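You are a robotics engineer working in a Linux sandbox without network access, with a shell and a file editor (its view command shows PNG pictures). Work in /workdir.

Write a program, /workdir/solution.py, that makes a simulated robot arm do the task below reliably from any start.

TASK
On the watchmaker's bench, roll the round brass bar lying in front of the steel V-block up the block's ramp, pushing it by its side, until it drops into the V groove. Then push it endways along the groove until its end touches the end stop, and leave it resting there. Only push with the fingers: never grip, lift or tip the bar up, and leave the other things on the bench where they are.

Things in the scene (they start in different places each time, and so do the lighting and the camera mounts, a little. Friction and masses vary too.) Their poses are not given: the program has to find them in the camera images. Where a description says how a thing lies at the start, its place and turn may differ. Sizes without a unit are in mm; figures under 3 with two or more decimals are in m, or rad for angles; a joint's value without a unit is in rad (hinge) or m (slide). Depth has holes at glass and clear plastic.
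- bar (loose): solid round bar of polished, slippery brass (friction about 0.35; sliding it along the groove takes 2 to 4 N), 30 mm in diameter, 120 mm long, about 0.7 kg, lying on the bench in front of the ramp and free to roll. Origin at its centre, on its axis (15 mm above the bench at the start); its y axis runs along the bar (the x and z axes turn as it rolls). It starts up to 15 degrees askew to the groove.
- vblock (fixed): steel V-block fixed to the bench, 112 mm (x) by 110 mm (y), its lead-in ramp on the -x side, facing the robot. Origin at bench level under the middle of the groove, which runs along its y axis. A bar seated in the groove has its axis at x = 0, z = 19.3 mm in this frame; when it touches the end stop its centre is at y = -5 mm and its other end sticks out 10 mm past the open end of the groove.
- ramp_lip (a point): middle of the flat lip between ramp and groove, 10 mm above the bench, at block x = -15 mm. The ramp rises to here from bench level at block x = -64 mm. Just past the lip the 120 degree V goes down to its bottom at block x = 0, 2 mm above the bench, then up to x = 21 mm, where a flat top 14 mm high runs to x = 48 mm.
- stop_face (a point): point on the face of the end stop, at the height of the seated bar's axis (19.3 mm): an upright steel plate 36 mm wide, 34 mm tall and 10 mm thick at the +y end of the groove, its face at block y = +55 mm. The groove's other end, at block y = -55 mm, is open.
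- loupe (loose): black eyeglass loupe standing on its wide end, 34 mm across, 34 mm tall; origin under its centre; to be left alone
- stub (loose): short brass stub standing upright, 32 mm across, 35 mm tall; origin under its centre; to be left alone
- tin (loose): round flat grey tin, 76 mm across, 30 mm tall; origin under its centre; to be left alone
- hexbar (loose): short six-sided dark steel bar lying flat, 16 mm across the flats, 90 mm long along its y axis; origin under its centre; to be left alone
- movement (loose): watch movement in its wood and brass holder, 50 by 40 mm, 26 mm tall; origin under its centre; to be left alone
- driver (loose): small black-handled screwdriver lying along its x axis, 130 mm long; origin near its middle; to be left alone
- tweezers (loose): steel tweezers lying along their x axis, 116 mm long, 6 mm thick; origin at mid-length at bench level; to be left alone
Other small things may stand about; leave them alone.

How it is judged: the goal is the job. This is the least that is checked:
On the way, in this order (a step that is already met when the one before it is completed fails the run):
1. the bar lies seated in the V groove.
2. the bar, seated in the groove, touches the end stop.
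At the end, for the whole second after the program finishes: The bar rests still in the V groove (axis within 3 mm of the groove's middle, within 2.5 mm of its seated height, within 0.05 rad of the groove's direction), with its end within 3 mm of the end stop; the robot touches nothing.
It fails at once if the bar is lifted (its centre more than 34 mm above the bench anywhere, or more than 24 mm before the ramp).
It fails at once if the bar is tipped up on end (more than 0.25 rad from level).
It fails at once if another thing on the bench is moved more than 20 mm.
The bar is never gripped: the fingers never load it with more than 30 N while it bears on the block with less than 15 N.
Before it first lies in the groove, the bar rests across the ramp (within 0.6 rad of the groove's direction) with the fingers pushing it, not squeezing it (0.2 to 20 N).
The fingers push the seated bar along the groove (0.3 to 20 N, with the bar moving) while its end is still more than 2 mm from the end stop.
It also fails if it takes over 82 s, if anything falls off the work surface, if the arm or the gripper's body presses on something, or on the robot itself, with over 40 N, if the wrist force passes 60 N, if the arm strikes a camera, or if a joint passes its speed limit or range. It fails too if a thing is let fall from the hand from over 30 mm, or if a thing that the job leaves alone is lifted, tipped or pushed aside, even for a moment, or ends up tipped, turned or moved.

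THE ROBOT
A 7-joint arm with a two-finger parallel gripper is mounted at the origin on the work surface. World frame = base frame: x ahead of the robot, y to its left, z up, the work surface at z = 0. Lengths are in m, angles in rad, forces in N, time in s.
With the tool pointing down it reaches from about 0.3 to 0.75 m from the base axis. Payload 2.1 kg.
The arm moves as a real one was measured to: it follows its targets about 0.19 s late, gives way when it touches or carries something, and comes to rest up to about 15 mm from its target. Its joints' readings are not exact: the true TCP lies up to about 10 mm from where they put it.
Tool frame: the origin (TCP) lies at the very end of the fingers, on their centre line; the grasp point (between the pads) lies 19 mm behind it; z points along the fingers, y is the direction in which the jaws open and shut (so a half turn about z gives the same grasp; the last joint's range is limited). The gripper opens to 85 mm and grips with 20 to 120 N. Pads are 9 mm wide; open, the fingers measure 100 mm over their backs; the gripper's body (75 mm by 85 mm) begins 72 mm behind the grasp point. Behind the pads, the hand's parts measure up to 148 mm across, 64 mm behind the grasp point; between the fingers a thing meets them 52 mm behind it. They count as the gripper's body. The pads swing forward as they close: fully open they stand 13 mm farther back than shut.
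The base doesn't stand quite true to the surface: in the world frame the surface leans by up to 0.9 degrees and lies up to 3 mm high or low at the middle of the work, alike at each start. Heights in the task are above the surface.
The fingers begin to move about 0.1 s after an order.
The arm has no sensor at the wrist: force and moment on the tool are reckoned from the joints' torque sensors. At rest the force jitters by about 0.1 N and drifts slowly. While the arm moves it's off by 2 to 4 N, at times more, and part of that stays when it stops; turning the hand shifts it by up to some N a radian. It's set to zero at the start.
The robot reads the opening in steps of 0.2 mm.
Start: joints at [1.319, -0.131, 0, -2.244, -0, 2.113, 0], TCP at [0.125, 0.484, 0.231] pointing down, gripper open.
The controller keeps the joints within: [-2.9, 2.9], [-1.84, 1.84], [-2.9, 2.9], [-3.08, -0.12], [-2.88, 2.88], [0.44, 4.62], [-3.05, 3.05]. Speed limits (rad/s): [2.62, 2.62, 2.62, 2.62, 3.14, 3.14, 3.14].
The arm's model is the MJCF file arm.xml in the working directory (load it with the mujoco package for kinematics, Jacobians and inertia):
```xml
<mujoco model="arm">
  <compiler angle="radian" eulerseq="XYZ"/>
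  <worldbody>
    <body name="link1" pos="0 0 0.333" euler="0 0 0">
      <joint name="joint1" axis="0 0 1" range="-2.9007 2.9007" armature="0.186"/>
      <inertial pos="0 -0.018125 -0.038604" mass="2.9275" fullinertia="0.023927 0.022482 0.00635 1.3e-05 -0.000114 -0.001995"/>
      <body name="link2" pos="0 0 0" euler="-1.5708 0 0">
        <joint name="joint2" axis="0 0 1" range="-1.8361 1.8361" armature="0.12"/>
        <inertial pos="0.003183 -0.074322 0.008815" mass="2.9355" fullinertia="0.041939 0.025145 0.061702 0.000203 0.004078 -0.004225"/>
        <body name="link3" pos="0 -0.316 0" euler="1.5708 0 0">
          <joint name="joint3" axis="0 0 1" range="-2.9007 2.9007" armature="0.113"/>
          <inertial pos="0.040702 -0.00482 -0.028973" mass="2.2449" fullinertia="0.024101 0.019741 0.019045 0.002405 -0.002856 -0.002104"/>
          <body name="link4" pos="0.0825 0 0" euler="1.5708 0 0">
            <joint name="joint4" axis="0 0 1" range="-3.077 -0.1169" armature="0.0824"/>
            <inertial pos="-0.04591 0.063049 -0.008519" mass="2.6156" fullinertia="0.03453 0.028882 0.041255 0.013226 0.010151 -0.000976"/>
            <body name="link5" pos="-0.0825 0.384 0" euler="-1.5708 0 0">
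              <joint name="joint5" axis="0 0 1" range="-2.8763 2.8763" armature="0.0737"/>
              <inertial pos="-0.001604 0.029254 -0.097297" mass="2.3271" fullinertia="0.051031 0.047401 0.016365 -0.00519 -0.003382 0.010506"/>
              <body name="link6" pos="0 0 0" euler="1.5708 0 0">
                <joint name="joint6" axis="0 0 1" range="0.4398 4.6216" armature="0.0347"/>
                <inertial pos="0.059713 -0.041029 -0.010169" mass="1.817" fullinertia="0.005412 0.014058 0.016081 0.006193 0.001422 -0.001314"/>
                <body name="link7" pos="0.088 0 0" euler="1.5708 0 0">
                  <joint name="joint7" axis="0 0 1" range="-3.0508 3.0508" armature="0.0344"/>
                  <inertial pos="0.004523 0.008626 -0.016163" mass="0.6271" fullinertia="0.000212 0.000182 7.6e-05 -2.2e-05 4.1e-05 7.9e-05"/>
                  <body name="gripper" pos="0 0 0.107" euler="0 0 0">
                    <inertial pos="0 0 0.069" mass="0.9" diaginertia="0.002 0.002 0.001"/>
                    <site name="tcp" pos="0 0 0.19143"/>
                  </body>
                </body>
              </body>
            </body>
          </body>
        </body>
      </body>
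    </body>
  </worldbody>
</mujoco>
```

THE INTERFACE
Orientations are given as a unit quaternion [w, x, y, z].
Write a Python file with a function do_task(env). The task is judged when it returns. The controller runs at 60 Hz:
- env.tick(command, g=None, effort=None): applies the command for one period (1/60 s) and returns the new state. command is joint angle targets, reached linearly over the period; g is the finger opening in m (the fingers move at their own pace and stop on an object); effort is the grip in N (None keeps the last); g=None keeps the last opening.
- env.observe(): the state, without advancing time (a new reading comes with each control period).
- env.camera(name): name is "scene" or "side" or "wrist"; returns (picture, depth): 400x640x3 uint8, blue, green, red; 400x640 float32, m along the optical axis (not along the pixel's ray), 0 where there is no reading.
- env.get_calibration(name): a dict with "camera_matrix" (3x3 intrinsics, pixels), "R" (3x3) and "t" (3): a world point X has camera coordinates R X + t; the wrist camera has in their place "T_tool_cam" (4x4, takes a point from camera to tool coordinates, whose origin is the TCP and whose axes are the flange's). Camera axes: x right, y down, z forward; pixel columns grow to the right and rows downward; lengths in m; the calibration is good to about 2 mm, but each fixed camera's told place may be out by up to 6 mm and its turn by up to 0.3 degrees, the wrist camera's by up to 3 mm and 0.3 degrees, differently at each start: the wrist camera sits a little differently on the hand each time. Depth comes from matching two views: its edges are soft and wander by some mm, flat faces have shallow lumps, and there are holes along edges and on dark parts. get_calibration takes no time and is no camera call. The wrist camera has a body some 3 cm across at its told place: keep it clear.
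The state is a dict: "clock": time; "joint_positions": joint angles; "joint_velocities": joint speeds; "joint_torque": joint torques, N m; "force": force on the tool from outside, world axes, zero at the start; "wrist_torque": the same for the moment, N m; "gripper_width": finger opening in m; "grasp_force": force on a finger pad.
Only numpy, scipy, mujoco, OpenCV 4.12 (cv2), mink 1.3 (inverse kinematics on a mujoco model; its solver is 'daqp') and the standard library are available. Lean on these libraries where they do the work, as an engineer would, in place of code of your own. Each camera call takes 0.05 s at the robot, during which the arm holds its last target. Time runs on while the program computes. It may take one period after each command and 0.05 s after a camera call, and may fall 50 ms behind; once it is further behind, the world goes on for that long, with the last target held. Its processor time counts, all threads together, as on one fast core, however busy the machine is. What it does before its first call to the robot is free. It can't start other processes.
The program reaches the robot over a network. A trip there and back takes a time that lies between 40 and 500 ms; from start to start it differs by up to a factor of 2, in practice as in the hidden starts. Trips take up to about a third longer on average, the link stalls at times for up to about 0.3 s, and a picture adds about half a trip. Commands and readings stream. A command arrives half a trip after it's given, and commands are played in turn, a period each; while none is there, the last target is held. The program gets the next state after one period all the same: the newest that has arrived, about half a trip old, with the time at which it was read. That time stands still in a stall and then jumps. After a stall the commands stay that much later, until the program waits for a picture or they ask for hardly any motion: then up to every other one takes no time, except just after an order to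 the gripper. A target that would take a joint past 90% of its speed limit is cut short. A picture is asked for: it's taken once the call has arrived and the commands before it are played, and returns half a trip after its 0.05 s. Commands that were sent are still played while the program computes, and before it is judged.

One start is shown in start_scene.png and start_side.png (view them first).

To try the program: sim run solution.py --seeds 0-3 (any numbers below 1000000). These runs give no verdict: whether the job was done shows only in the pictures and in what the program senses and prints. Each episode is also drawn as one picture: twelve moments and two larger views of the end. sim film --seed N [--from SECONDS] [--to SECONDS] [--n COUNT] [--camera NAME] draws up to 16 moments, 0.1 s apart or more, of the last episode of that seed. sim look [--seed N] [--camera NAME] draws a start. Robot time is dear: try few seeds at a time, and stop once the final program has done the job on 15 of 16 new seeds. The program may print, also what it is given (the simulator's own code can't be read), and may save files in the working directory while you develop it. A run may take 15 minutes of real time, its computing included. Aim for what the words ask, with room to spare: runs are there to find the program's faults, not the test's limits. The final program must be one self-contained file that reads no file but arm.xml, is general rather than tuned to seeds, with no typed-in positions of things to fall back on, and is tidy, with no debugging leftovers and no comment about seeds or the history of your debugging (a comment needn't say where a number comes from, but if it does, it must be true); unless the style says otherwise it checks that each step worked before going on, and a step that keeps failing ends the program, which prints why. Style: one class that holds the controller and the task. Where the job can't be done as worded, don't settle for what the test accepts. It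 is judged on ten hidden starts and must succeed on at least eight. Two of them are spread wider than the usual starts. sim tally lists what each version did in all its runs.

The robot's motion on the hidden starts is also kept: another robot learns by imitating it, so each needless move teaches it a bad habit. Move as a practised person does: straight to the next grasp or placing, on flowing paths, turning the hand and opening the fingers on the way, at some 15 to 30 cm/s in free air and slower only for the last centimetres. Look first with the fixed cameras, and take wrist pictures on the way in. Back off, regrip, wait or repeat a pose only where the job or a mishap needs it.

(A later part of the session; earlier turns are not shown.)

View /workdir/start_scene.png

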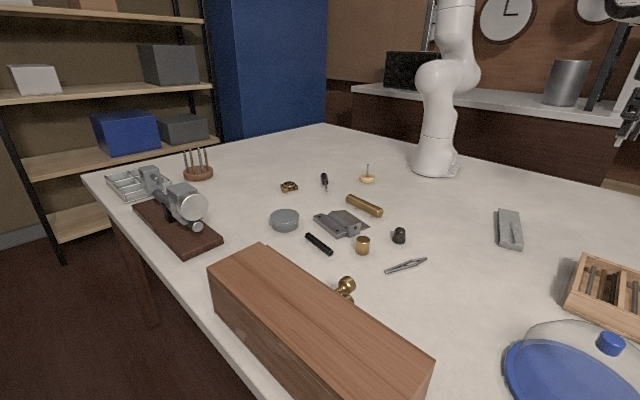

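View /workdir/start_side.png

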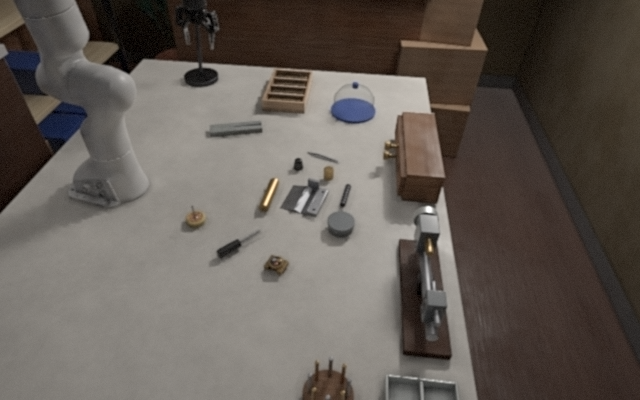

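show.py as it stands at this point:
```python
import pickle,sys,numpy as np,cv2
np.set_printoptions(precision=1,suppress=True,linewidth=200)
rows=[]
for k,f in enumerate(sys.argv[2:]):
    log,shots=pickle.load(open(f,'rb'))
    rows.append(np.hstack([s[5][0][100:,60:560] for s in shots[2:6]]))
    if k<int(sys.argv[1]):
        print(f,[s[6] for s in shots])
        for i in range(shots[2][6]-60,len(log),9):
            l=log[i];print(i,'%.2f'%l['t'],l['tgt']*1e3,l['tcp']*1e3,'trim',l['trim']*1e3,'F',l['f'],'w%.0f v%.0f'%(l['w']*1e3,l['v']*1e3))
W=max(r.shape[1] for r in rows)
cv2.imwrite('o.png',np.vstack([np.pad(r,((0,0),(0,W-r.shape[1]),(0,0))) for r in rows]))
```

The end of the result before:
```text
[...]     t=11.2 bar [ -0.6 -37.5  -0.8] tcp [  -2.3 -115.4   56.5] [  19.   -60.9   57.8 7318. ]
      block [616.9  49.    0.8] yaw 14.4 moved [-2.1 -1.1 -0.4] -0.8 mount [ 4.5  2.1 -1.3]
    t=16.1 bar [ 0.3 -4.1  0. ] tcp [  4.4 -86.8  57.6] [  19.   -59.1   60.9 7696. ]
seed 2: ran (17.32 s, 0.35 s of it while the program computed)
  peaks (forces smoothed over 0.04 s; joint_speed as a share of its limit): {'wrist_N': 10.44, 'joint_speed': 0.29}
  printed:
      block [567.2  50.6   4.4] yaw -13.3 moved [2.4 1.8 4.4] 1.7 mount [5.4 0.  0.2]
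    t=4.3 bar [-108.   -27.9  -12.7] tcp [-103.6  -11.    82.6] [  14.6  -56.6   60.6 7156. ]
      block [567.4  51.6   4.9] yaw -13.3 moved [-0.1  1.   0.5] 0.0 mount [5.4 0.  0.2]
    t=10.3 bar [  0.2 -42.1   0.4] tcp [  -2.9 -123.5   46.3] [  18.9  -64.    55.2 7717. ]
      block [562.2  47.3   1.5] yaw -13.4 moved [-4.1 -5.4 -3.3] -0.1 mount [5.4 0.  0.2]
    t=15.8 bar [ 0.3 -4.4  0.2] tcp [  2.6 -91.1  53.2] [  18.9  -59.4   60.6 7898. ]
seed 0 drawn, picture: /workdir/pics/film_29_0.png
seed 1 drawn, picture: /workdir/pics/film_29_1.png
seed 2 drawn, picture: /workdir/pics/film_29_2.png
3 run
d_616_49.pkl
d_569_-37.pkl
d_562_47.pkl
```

```bash
cd /workdir; cat > show.py <<'E'
import pickle,sys,numpy as np,cv2
np.set_printoptions(precision=1,suppress=True,linewidth=200)
for f in sys.argv[3:]:
    log,shots=pickle.load(open(f,'rb'))
    print(f,[s[6] for s in shots]); sh=[s[6] for s in shots]+[len(log)]
    for i in range(sh[int(sys.argv[1])],sh[int(sys.argv[2])],8):
        l=log[i];print(i,'%.2f'%l['t'],l['tgt']*1e3,l['tcp']*1e3,'trim',l['trim']*1e3,'F',l['f'],'w%.0f v%.0f'%(l['w']*1e3,l['v']*1e3))
E
python show.py 2 4 data/d_569_-37.pkl;python show.py 2 3 data/d_616_49.pkl data/d_562_47.pkl; sim film --seed 0 --from 6.4 --to 10.2 --n 16 --camera wrist
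```

```text
data/d_569_-37.pkl [0, 0, 23, 340, 639]
23 4.94 [-108.8  -25.7   80.6] [-114.3  -32.2   73.8] trim [0. 0. 0.] F [ 6.2 -4.9  2.3] w85 v2
31 5.08 [-110.2  -25.6   79. ] [-114.3  -32.3   73.8] trim [0. 0. 0.] F [ 6.2 -4.9  2.3] w85 v1
39 5.22 [-119.3  -25.    68.2] [-114.3  -32.3   73.8] trim [0. 0. 0.] F [ 6.2 -4.9  2.4] w85 v1
47 5.36 [-132.8  -24.2   52. ] [-114.3  -32.3   73.8] trim [-0.1  0.7 -0. ] F [ 6.2 -4.9  2.4] w85 v2
55 5.48 [-141.2  -23.6   37.6] [-114.9  -31.    73.4] trim [-0.1  1.6 -0.1] F [ 6.8 -5.9  2.5] w85 v32
63 5.62 [-140.6  -23.5   26.5] [-120.   -27.8   68.8] trim [-0.1  1.6 -0.1] F [ 6.9 -6.4  3.4] w85 v93
71 5.75 [-138.   -23.3   16.5] [-130.9  -25.4   57.7] trim [-0.1  1.6 -0.1] F [ 7.9 -6.2  3.7] w85 v132
79 5.88 [-133.6  -22.9   11. ] [-140.   -22.2   45.9] trim [-0.1  1.6 -0.1] F [ 7.7 -5.5  3.2] w85 v86
87 5.98 [-127.6  -22.3   10. ] [-142.5  -21.7   39.1] trim [-0.1  1.6 -0.1] F [ 7.  -5.9  3.9] w85 v65
95 6.14 [-121.7  -21.8    9.2] [-141.6  -20.6   30. ] trim [ 0.2  1.2 -0.1] F [ 5.9 -5.6  3.3] w85 v57
103 6.28 [-115.7  -21.4    8.4] [-137.9  -19.5   22.3] trim [-0.1  0.6 -0.1] F [ 5.6 -5.8  3.2] w85 v75
111 6.42 [-109.3  -20.8    8. ] [-133.9  -20.4   10.9] trim [-0.6 -0.  -0.4] F [ 5.6 -5.7  3.9] w85 v72
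119 6.54 [-102.8  -20.3    7.5] [-128.4  -21.5    6.5] trim [-0.6 -0.3 -0.1] F [ 5.4 -6.   3.8] w85 v57
127 6.68 [-96.3 -19.8   7. ] [-121.6  -21.7    4.8] trim [-0.6 -0.4  0.6] F [ 3.4 -5.6  4.2] w85 v38
135 6.82 [-89.8 -19.4   6.6] [-116.2  -21.7    4.3] trim [-0.5 -0.4  1.5] F [ 3.8 -5.7  3.2] w85 v48
143 6.92 [-83.3 -19.    6.2] [-110.8  -21.6    4.4] trim [-0.5 -0.3  2.2] F [ 3.9 -5.2  3.5] w85 v52
151 7.07 [-76.6 -18.9   6.1] [-103.4  -21.6    4.7] trim [-0.5 -0.1  2.9] F [ 3.8 -5.9  2.9] w85 v52
159 7.21 [-69.8 -18.9   6.1] [-96.2 -21.3   5.1] trim [-0.5  0.2  3.4] F [ 4.1 -5.3  3.2] w85 v51
167 7.33 [-63.1 -18.9   6.4] [-90.  -21.    5.5] trim [-0.5  0.5  3.6] F [ 4.7 -6.1  2.7] w85 v49
175 7.49 [-56.6 -18.9   7.6] [-83.4 -20.4   5.4] trim [-0.5  0.8  3.8] F [ 4.6 -5.8  2.5] w85 v37
183 7.62 [-50.  -18.9   9. ] [-79.6 -19.7   4.4] trim [-0.5  1.   4. ] F [ 2.3 -5.5  3.8] w85 v20
191 7.75 [-43.5 -18.9  10.4] [-77.1 -20.    3.5] trim [-0.5  1.2  4.4] F [ 1.3 -5.1  3.9] w85 v24
199 7.88 [-37.  -18.9  11.8] [-72.6 -20.1   3.8] trim [-0.5  1.4  5. ] F [ 1.2 -5.3  4.2] w85 v46
207 8.02 [-30.5 -18.9  13.1] [-65.6 -20.    5.2] trim [-0.4  1.7  5.4] F [ 1.4 -5.7  4.1] w85 v60
215 8.15 [-24.3 -18.9  14.4] [-57.4 -19.7   7.4] trim [-0.4  1.8  5.5] F [ 1.5 -5.5  4.2] w85 v66
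223 8.28 [-21.1 -18.9  15. ] [-49.6 -19.3   9.6] trim [-0.4  2.   5.5] F [ 1.1 -6.3  4.6] w85 v64
231 8.39 [-20.8 -18.9  15.1] [-42.7 -18.8  11.5] trim [-0.3  2.   5.3] F [ 0.9 -6.8  4.7] w85 v58
239 8.54 [-20.8 -19.   15.1] [-35.  -18.3  13.3] trim [-0.3  1.9  5.1] F [ 1.5 -6.2  4.4] w85 v47
247 8.68 [-20.9 -19.   15. ] [-27.4 -18.   16.1] trim [-0.2  1.7  4.8] F [ 4.9 -6.6  3.1] w85 v71
255 8.80 [-21.  -19.1  15.2] [-21.6 -17.8  18.8] trim [-0.1  1.5  4.2] F [ 5.7 -6.3  3.2] w85 v33
263 8.94 [-22.6 -22.   21.6] [-19.7 -17.7  19.7] trim [-0.3  1.1  3.7] F [ 5.2 -6.2  3.2] w85 v0
271 9.08 [-26.3 -30.1  38. ] [-19.8 -17.7  19.5] trim [-0.7  0.6  3.3] F [ 5.  -6.3  3.4] w85 v4
279 9.22 [-17.9 -44.3  39.4] [-13.1 -18.    7.8] trim [-1.   0.1  3.1] F [ 5.4 -6.2  3.7] w85 v10
287 9.35 [-11.7 -63.7  45.4] [-14.3 -21.1   6.4] trim [-1.1 -0.   3. ] F [ 7.2 -4.8  3.9] w85 v61
295 9.45 [ -5.1 -83.3  50.8] [-17.5 -27.1   5.9] trim [-1.1 -0.   3. ] F [ 6.2 -5.3  2.4] w85 v75
303 9.62 [ -0.7 -96.4  54.4] [-19.5 -38.9  16.4] trim [-1.1 -0.   3. ] F [ 6.1 -5.6  2. ] w68 v123
311 9.74 [ -0.  -98.4  55. ] [-16.3 -52.6  27.7] trim [-1.1 -0.   3. ] F [ 6.2 -6.1  2.8] w49 v166
319 9.88 [ -0.  -98.4  55. ] [ -9.2 -72.7  38.6] trim [-1.1 -0.   3. ] F [ 6.2 -6.3  3.7] w28 v165
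327 10.00 [ -0.  -98.4  55. ] [ -2.8 -87.9  46.7] trim [-1.1 -0.   3.1] F [ 5.4 -7.6  3.5] w10 v143
335 10.16 [ -0.  -98.4  55. ] [   3.7 -100.3   54.7] trim [-1.5 -0.   3.7] F [ 6.2 -5.6  4.2] w0 v51
343 10.79 [  0.8 -98.1  56.7] [  4.4 -96.   57.2] trim [-2.3  0.1  3.7] F [ 6.4 -6.6  4.1] w0 v1
351 10.91 [  1.2 -95.4  51.7] [  4.4 -96.   57.2] trim [-3.  -0.3  3.5] F [ 6.5 -6.5  4.2] w0 v2
359 11.07 [  1.9 -90.   37.3] [  4.4 -96.   57.2] trim [-3.7 -0.6  3.2] F [ 6.4 -6.5  4.2] w0 v1
367 11.18 [  2.  -88.9  23.6] [  4.3 -96.   57.1] trim [-4.4 -0.9  3. ] F [ 6.6 -6.6  4.1] w0 v5
375 11.32 [  2.  -86.6  15.9] [  4.2 -95.2  57. ] trim [-5.  -1.3  2.8] F [ 6.  -7.1  4.1] w0 v11
383 11.47 [  2.  -81.7  15. ] [  3.3 -92.2  52.4] trim [-5.7 -1.8  2.5] F [ 6.2 -6.9  4.6] w0 v83
391 11.58 [  2.  -76.4  15. ] [  0.3 -88.6  41.9] trim [-5.8 -2.4  2.2] F [ 6.4 -5.5  4.5] w0 v107
399 11.73 [  2.  -71.6  15. ] [ -2.4 -87.5  27.3] trim [-5.2 -2.7  2.1] F [ 6.8 -6.5  4.2] w0 v84
407 11.87 [  2.  -68.8  15. ] [ -2.6 -84.6  20.1] trim [-4.3 -3.1  2. ] F [ 6.5 -6.7  3.3] w0 v42
415 12.00 [  2.  -66.8  15. ] [ -1.8 -81.3  18.6] trim [-3.4 -3.3  1.4] F [ 6.  -9.6  4.4] w-0 v6
423 12.12 [  2.  -64.8  15. ] [ -1.9 -80.3  18.6] trim [-2.6 -3.3  0.7] F [ 6.7 -9.9  3.3] w-0 v11
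431 12.24 [  2.  -62.8  15. ] [ -1.9 -78.6  18.6] trim [-1.9 -3.3 -0. ] F [ 6.  -9.9  3.7] w-0 v16
439 12.40 [  2.  -60.8  15. ] [ -1.9 -76.7  18.5] trim [-1.1 -3.  -0.7] F [  4.7 -10.1   4.5] w-0 v10
447 12.53 [  2.  -58.8  15. ] [ -1.7 -75.7  18.3] trim [-0.3 -2.1 -1.4] F [  5.1 -10.1   4.4] w-0 v9
455 12.67 [  2.  -56.8  15. ] [ -1.  -74.4  17.7] trim [ 0.4 -0.8 -2. ] F [  5.  -10.    4.5] w-0 v14
463 12.80 [  2.  -54.7  15. ] [ -0.2 -73.   17. ] trim [ 0.9  0.6 -2.5] F [ 5.1 -9.4  4.7] w-0 v15
471 12.93 [  2.  -52.8  15. ] [  0.6 -71.7  16.3] trim [ 1.3  2.2 -2.8] F [  4.7 -11.1   5.9] w-0 v8
479 13.07 [  2.  -50.7  15. ] [  1.2 -71.7  15.7] trim [ 1.5  4.  -3. ] F [  4.9 -11.    6. ] w-0 v6
487 13.18 [  2.  -48.8  15. ] [  1.7 -71.7  15.3] trim [ 1.6  6.2 -3.1] F [  4.4 -11.4   6.4] w-0 v4
495 13.33 [  2.  -46.8  15. ] [  2.  -71.6  14.9] trim [ 1.6  8.8 -3.2] F [  3.6 -13.1   7.1] w-0 v2
503 13.46 [  2.  -46.2  15. ] [  2.  -71.5  14.9] trim [ 1.9 10.9 -3.2] F [  3.1 -14.2   7.5] w-0 v1
511 13.59 [  2.  -53.7  15. ] [  2.  -71.5  14.9] trim [ 2.7 11.2 -3.2] F [  3.  -15.6   8.2] w-0 v1
519 13.72 [  2.  -72.8  15.9] [  1.9 -71.4  14.9] trim [ 3.1 11.3 -3.1] F [  3.1 -17.3   8.6] w-0 v2
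527 13.88 [  2.  -85.9  26.5] [  1.9 -71.4  14.9] trim [ 3.2 11.3 -3. ] F [  2.4 -17.6   9.6] w-0 v1
535 14.00 [  2.  -90.6  45.6] [  2.  -71.5  14.8] trim [ 3.3 11.3 -2.9] F [  1.6 -16.2   9.7] w-0 v2
543 14.11 [  2.  -92.4  54.5] [  2.2 -72.   14.3] trim [ 3.3 11.3 -2.9] F [  4.5 -10.7   7. ] w-0 v9
551 14.27 [  2.  -92.5  55. ] [  1.3 -73.7  11. ] trim [ 3.3 11.3 -2.9] F [ 5.6 -5.3  3.7] w-0 v42
559 14.40 [  2.  -92.5  55. ] [  2.6 -81.8  14.9] trim [ 3.3 11.3 -2.8] F [ 6.3 -6.5  2.2] w0 v98
567 14.50 [  2.  -92.5  55. ] [  4.8 -86.   24.4] trim [ 3.  11.2 -2.6] F [ 6.2 -6.8  2.9] w0 v109
575 14.66 [  2.  -92.5  55. ] [  5.8 -85.9  37.8] trim [ 2.3 10.9 -2.6] F [ 6.5 -7.1  2.1] w0 v52
583 14.79 [  2.  -92.5  55. ] [  4.  -85.8  41.4] trim [ 1.7 10.  -1.4] F [ 6.7 -6.6  1.9] w0 v17
591 14.94 [  2.  -92.5  55. ] [  1.9 -86.   40.7] trim [1.5 8.7 1.2] F [ 7.1 -6.7  2.4] w0 v15
599 15.07 [  2.  -92.5  55. ] [  0.9 -86.2  40. ] trim [1.6 7.4 4.1] F [ 7.1 -6.6  2.7] w0 v5
607 15.20 [  2.  -92.5  55. ] [  0.3 -86.   39.8] trim [1.9 6.1 7.2] F [ 6.9 -6.9  3. ] w0 v3
615 15.33 [  2.  -92.5  55. ] [  0.3 -86.5  41. ] trim [ 2.2  4.8 10. ] F [ 6.7 -6.7  2.6] w0 v18
623 15.47 [  2.  -92.5  55. ] [  0.6 -88.   43.6] trim [ 2.5  3.7 10. ] F [ 5.9 -6.8  1.9] w0 v25
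631 15.60 [  2.  -92.5  55. ] [  1.1 -89.4  46.6] trim [ 2.7  3.  10. ] F [ 6.2 -7.   1.8] w0 v28
data/d_616_49.pkl [0, 0, 25, 384, 649]
25 4.79 [-107.4  -14.9   83.3] [-106.1  -19.8   84.7] trim [0. 0. 0.] F [-6.8  1.9 -3.2] w85 v0
33 4.92 [-108.9  -15.5   81.9] [-106.1  -19.8   84.7] trim [0. 0. 0.] F [-6.8  1.9 -3.2] w85 v1
41 5.05 [-118.6  -19.5   72.8] [-106.1  -19.8   84.7] trim [0. 0. 0.] F [-6.8  1.9 -3.2] w85 v1
49 5.20 [-133.2  -25.6   59.1] [-106.1  -19.8   84.7] trim [-0.2  0.7 -0.2] F [-6.8  1.9 -3.2] w85 v2
57 5.33 [-146.8  -31.4   45.5] [-107.8  -19.4   82.6] trim [-0.3  1.2 -0.4] F [-5.3  2.2 -1.8] w85 v68
65 5.45 [-152.1  -34.    33.7] [-115.8  -20.    75.3] trim [-0.3  1.2 -0.4] F [-5.3  1.3 -0.8] w85 v121
73 5.60 [-151.1  -34.1   23.2] [-132.2  -24.6   60.9] trim [-0.3  1.2 -0.4] F [-6.2  2.3 -1.4] w85 v168
81 5.69 [-149.2  -34.1   13.7] [-143.1  -27.8   51.1] trim [-0.3  1.2 -0.4] F [-5.9  1.9 -1.4] w85 v157
89 5.87 [-144.4  -34.2    9.9] [-155.9  -34.    35.7] trim [-0.3  1.2 -0.4] F [-6.7  1.1 -1.7] w85 v71
97 6.00 [-138.   -34.3    9.3] [-153.8  -37.8   29.2] trim [-0.   1.5 -0.4] F [-8.1  1.8 -0.9] w85 v60
105 6.12 [-131.4  -34.5    8.9] [-150.2  -38.2   22.9] trim [ 0.1  2.4 -0.4] F [-7.1  1.4 -1.3] w85 v65
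113 6.25 [-124.8  -34.7    8.5] [-146.2  -36.3   15.3] trim [-0.4  3.1 -0.4] F [-7.6  1.7 -1.3] w85 v64
121 6.39 [-118.1  -35.     8.1] [-141.   -33.2    9.8] trim [-0.6  3.3 -0.9] F [-8.3  1.9 -1.5] w85 v51
129 6.53 [-111.5  -35.2    7.8] [-135.8  -31.9    6.5] trim [-0.6  2.9 -0.6] F [-7.1  1.3 -2. ] w85 v47
137 6.66 [-104.8  -35.4    7.4] [-130.4  -31.7    5.3] trim [-0.6  2.3  0. ] F [-6.9  2.  -2. ] w85 v42
145 6.79 [-98.3 -35.6   7. ] [-124.2  -31.6    5.1] trim [-0.6  1.7  0.7] F [-6.7  1.7 -2.1] w85 v49
153 6.93 [-91.7 -35.8   6.6] [-117.1  -31.7    5.1] trim [-0.6  1.   1.4] F [-5.9  2.1 -2.3] w85 v50
161 7.07 [-85.  -35.9   6.2] [-110.5  -32.7    5.2] trim [-0.5  0.4  2. ] F [-5.8  1.1 -2. ] w85 v52
169 7.19 [-78.3 -36.    6.1] [-104.5  -33.9    5.3] trim [-0.5 -0.   2.4] F [-6.6  1.3 -2.1] w85 v49
177 7.33 [-71.5 -36.    6.1] [-97.7 -35.    5.5] trim [-0.5 -0.2  2.8] F [-7.3  1.3 -1.7] w85 v47
185 7.43 [-64.8 -36.    6.3] [-92.8 -35.1   5.6] trim [-0.5 -0.3  3. ] F [-7.6  1.1 -1.9] w85 v49
193 7.56 [-58.2 -36.    7.3] [-86.5 -35.    5.7] trim [-0.5 -0.4  3.2] F [-7.8  1.3 -1.7] w85 v51
201 7.72 [-51.7 -36.    8.6] [-79.  -35.3   5.5] trim [-0.5 -0.6  3.3] F [-10.    1.3  -0.6] w85 v27
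209 7.86 [-45.1 -36.   10. ] [-76.3 -35.3   4. ] trim [-0.5 -0.8  3.6] F [-11.8   0.9   1.6] w85 v22
217 7.97 [-38.6 -36.   11.4] [-73.2 -35.3   4.3] trim [-0.5 -0.9  4. ] F [-10.1   0.4  -0.4] w85 v35
225 8.11 [-32.1 -36.   12.8] [-67.2 -35.4   5.4] trim [-0.5 -1.   4.2] F [-9.9  0.8 -0.3] w85 v54
233 8.26 [-25.7 -36.   14.1] [-59.  -35.5   7.3] trim [-0.5 -1.1  4.3] F [-10.    1.4  -0.8] w85 v55
241 8.40 [-21.4 -36.   15. ] [-51.6 -35.6   9.3] trim [-0.5 -1.2  4.2] F [-10.1   1.2  -0.8] w85 v52
249 8.53 [-20.8 -36.   15.1] [-45.4 -35.7  11. ] trim [-0.5 -1.3  4.1] F [-10.3   1.5  -1.1] w85 v51
257 8.66 [-20.8 -35.9  15.1] [-39.  -36.   12.6] trim [-0.4 -1.3  3.9] F [-10.5   1.6  -1. ] w85 v49
265 8.79 [-20.8 -35.9  15.1] [-33.3 -36.2  14. ] trim [-0.4 -1.3  3.6] F [-9.   2.1 -1.5] w85 v44
273 8.89 [-20.8 -35.9  15.1] [-28.7 -36.3  15.6] trim [-0.3 -1.2  3.2] F [-7.3  1.8 -1.2] w85 v50
281 9.07 [-20.9 -36.   15. ] [-23.9 -36.5  16.6] trim [-0.2 -1.1  2.8] F [-7.1  1.6 -2. ] w85 v10
289 9.19 [-21.8 -37.7  18.9] [-23.4 -36.6  15.9] trim [ 0.2 -1.1  2.7] F [-7.1  1.3 -1.5] w85 v7
297 9.33 [-25.4 -44.7  33.8] [-23.3 -36.7  15.3] trim [ 0.6 -1.1  2.8] F [-7.   1.7 -1.4] w85 v4
305 9.46 [-18.9 -57.1  37.2] [-16.  -36.8   4.3] trim [ 1.  -1.   2.9] F [-7.   1.5 -1.6] w85 v6
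313 9.60 [-13.4 -75.8  44.1] [-15.2 -36.5   5.4] trim [ 1.3 -0.9  3. ] F [-6.7  2.  -1.6] w85 v14
321 9.69 [ -6.7 -95.6  49.5] [-16.9 -36.3   6.3] trim [ 1.3 -0.9  3. ] F [-5.3  2.2 -2.3] w85 v38
329 9.87 [  -1.4 -111.4   53.9] [-15.9 -47.3  22.5] trim [ 1.3 -0.9  3. ] F [-6.9  2.6 -3.1] w67 v187
337 9.98 [  -0.  -115.5   55. ] [-12.9 -64.9  34.8] trim [ 1.3 -0.9  3. ] F [-6.7  2.1 -3.4] w49 v187
345 10.11 [  -0.  -115.5   55. ] [-10.5 -86.   43.8] trim [ 1.3 -0.9  3. ] F [-5.8  1.8 -2.2] w30 v184
353 10.26 [  -0.  -115.5   55. ] [  -7.4 -109.2   53.1] trim [ 1.3 -0.9  3. ] F [-5.2  1.1 -2.4] w8 v144
361 10.38 [  -0.  -115.5   55. ] [  -4.8 -120.2   57.3] trim [ 2.2 -0.5  2.8] F [-5.4  0.8 -1.9] w0 v61
369 10.53 [  -0.  -115.5   55. ] [  -2.7 -121.6   57.3] trim [2.9 0.7 2.3] F [-5.6  1.4 -1.8] w0 v29
377 10.66 [  -0.  -115.5   55. ] [  -1.4 -118.1   56.5] trim [3.4 1.8 1.8] F [-5.2  0.5 -2. ] w0 v25
data/d_562_47.pkl [0, 0, 24, 354, 660]
24 4.42 [-106.6   -8.1   82.1] [-103.6  -11.    82.6] trim [0. 0. 0.] F [-2.6 -1.7  1.6] w85 v1
32 4.56 [-108.2   -8.8   80.7] [-103.6  -11.    82.6] trim [0. 0. 0.] F [-2.6 -1.6  1.6] w85 v1
40 4.66 [-118.5  -12.9   71.8] [-103.6  -11.    82.6] trim [0. 0. 0.] F [-2.6 -1.6  1.6] w85 v2
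48 4.83 [-133.9  -19.    58.3] [-103.6  -11.    82.6] trim [-0.4  0.4 -0.1] F [-2.5 -1.7  1.6] w85 v2
56 4.96 [-148.3  -24.8   44.9] [-106.6  -11.    80. ] trim [-0.7  0.6 -0.1] F [-1.2 -1.8  2.1] w85 v69
64 5.06 [-153.7  -27.5   33.1] [-113.2  -11.9   73.7] trim [-0.7  0.6 -0.1] F [-0.9 -1.1  0.9] w85 v114
72 5.22 [-152.2  -27.7   22.4] [-128.1  -17.5   59.7] trim [-0.7  0.6 -0.1] F [-1.3 -2.   1.3] w85 v157
80 5.32 [-149.6  -27.9   13.3] [-139.5  -22.3   49.9] trim [-0.7  0.6 -0.1] F [-1.6 -1.4  0.5] w85 v156
88 5.48 [-144.2  -28.6   10.1] [-153.1  -28.5   36.9] trim [-0.7  0.6 -0.1] F [-3.  -1.9  1. ] w85 v70
96 5.60 [-137.8  -29.7    9.5] [-153.2  -27.2   31.5] trim [-0.6  0.7 -0.1] F [-3.2 -2.1  1. ] w85 v55
104 5.74 [-131.3  -30.8    8.9] [-149.8  -24.    24.5] trim [-1.   0.1 -0.2] F [-2.8 -2.3  1.6] w85 v66
112 5.85 [-124.7  -31.8    8.5] [-147.1  -25.3   17.5] trim [-1.8 -0.5 -0.4] F [-3.2 -1.8  1.7] w85 v77
120 6.00 [-117.9  -32.7    8.1] [-141.7  -28.8    9.6] trim [-2.2 -0.8 -0.6] F [-3.4 -1.2  1.1] w85 v56
128 6.15 [-111.1  -33.6    7.7] [-135.5  -30.9    6.3] trim [-2.1 -0.8 -0.4] F [-3.9 -0.6  0.8] w85 v39
136 6.28 [-104.4  -34.6    7.3] [-130.6  -32.4    4.9] trim [-2.1 -0.6  0.3] F [-3.  -1.4  0.1] w85 v43
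144 6.42 [-97.7 -35.6   6.9] [-124.3  -33.8    4.6] trim [-2.  -0.2  1.1] F [-2.9 -1.4 -0.3] w85 v53
152 6.55 [-91.  -36.6   6.5] [-117.3  -35.1    4.5] trim [-1.9  0.2  1.8] F [-3.5 -2.3 -0.5] w85 v54
160 6.68 [-84.2 -37.4   6.2] [-110.2  -36.1    4.7] trim [-1.8  0.7  2.5] F [-3.6 -1.9 -0.8] w85 v53
168 6.82 [-77.5 -37.7   6.1] [-103.2  -36.9    5.1] trim [-1.6  1.1  3. ] F [-3.3 -1.5 -0.3] w85 v50
176 6.94 [-70.7 -37.7   6.1] [-98.  -37.6   5. ] trim [-1.5  1.5  3.4] F [-4.1 -1.4 -0.4] w85 v41
184 7.08 [-63.9 -37.7   6.4] [-92.  -38.9   4.8] trim [-1.4  1.9  3.8] F [-4.6 -2.4 -0.5] w85 v45
192 7.22 [-57.4 -37.7   7.5] [-85.6 -39.8   4.9] trim [-1.4  2.4  4.1] F [-5.3 -2.1  0.1] w85 v49
200 7.36 [-50.9 -37.7   8.8] [-78.5 -39.8   5.1] trim [-1.3  2.9  4.3] F [-7.4 -1.2  0.4] w85 v33
208 7.47 [-44.3 -37.7  10.2] [-75.4 -39.1   4.6] trim [-1.3  3.3  4.6] F [-8.3 -1.7  0.7] w85 v30
216 7.60 [-37.8 -37.7  11.6] [-71.1 -38.4   5. ] trim [-1.3  3.5  4.9] F [-8.5 -1.9  0.8] w85 v44
224 7.72 [-31.3 -37.7  12.9] [-64.8 -37.7   6.3] trim [-1.3  3.6  5. ] F [-7.9 -2.3 -0.5] w85 v58
232 7.89 [-25.  -37.7  14.2] [-55.1 -37.    8.7] trim [-1.3  3.5  5. ] F [-7.3 -2.  -0.3] w85 v63
240 8.02 [-21.3 -37.7  15. ] [-47.9 -36.7  10.6] trim [-1.3  3.3  4.8] F [-6.6 -2.4  0.2] w85 v58
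248 8.15 [-20.9 -37.7  15.1] [-40.8 -36.7  12.2] trim [-1.2  3.1  4.6] F [-7.  -1.7  0.7] w85 v50
256 8.28 [-20.8 -37.7  15.1] [-35.  -37.2  13.4] trim [-1.1  2.9  4.3] F [-7.2 -1.7  0.4] w85 v43
264 8.42 [-20.9 -37.7  15. ] [-28.1 -37.8  15.7] trim [-1.1  2.9  4. ] F [-2.7 -1.7 -0.9] w85 v61
272 8.53 [-21.  -37.7  15.1] [-23.2 -38.4  17.8] trim [-0.9  3.   3.5] F [-2.3 -1.9 -0.7] w85 v28
280 8.68 [-22.2 -40.   20.1] [-21.8 -38.6  18. ] trim [-0.8  3.   3.2] F [-2.6 -2.1 -0.9] w85 v6
288 8.82 [-25.8 -47.6  36. ] [-22.2 -38.8  17. ] trim [-0.7  2.9  3.2] F [-1.9 -2.5 -0.8] w85 v7
296 8.95 [-18.5 -60.9  38.4] [-15.1 -38.9   5.7] trim [-0.6  3.   3.3] F [-1.9 -2.4 -0.6] w85 v3
304 9.07 [-12.5 -80.   44.7] [-16.1 -40.7   5. ] trim [-0.5  3.   3.3] F [-1.5 -1.  -0.7] w85 v46
312 9.20 [ -5.9 -99.8  50.2] [-18.6 -48.1   7.1] trim [-0.5  3.   3.3] F [-2.  -1.6 -2.1] w85 v94
320 9.35 [  -1.  -114.3   54.2] [-18.3 -60.   19.1] trim [-0.5  3.   3.3] F [-2.2 -0.8 -1.1] w64 v127
328 9.47 [  -0.  -117.2   55. ] [-14.2 -73.1  30.1] trim [-0.5  3.   3.3] F [-2.7 -0.9 -0.4] w45 v164
336 9.61 [  -0.  -117.2   55. ] [ -7.8 -94.8  38.6] trim [-0.5  3.   3.3] F [-2.7 -1.   0.2] w25 v192
344 9.73 [  -0.  -117.2   55. ] [  -2.9 -115.1   43.9] trim [-0.5  3.   3.3] F [-1.9 -1.6  0.1] w7 v141
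352 9.88 [  -0.  -117.2   55. ] [  -1.2 -126.3   46.7] trim [-0.2  4.   5.2] F [-2.5 -1.4 -0.8] w0 v27
picture: /workdir/pics/part_0_0.png
```

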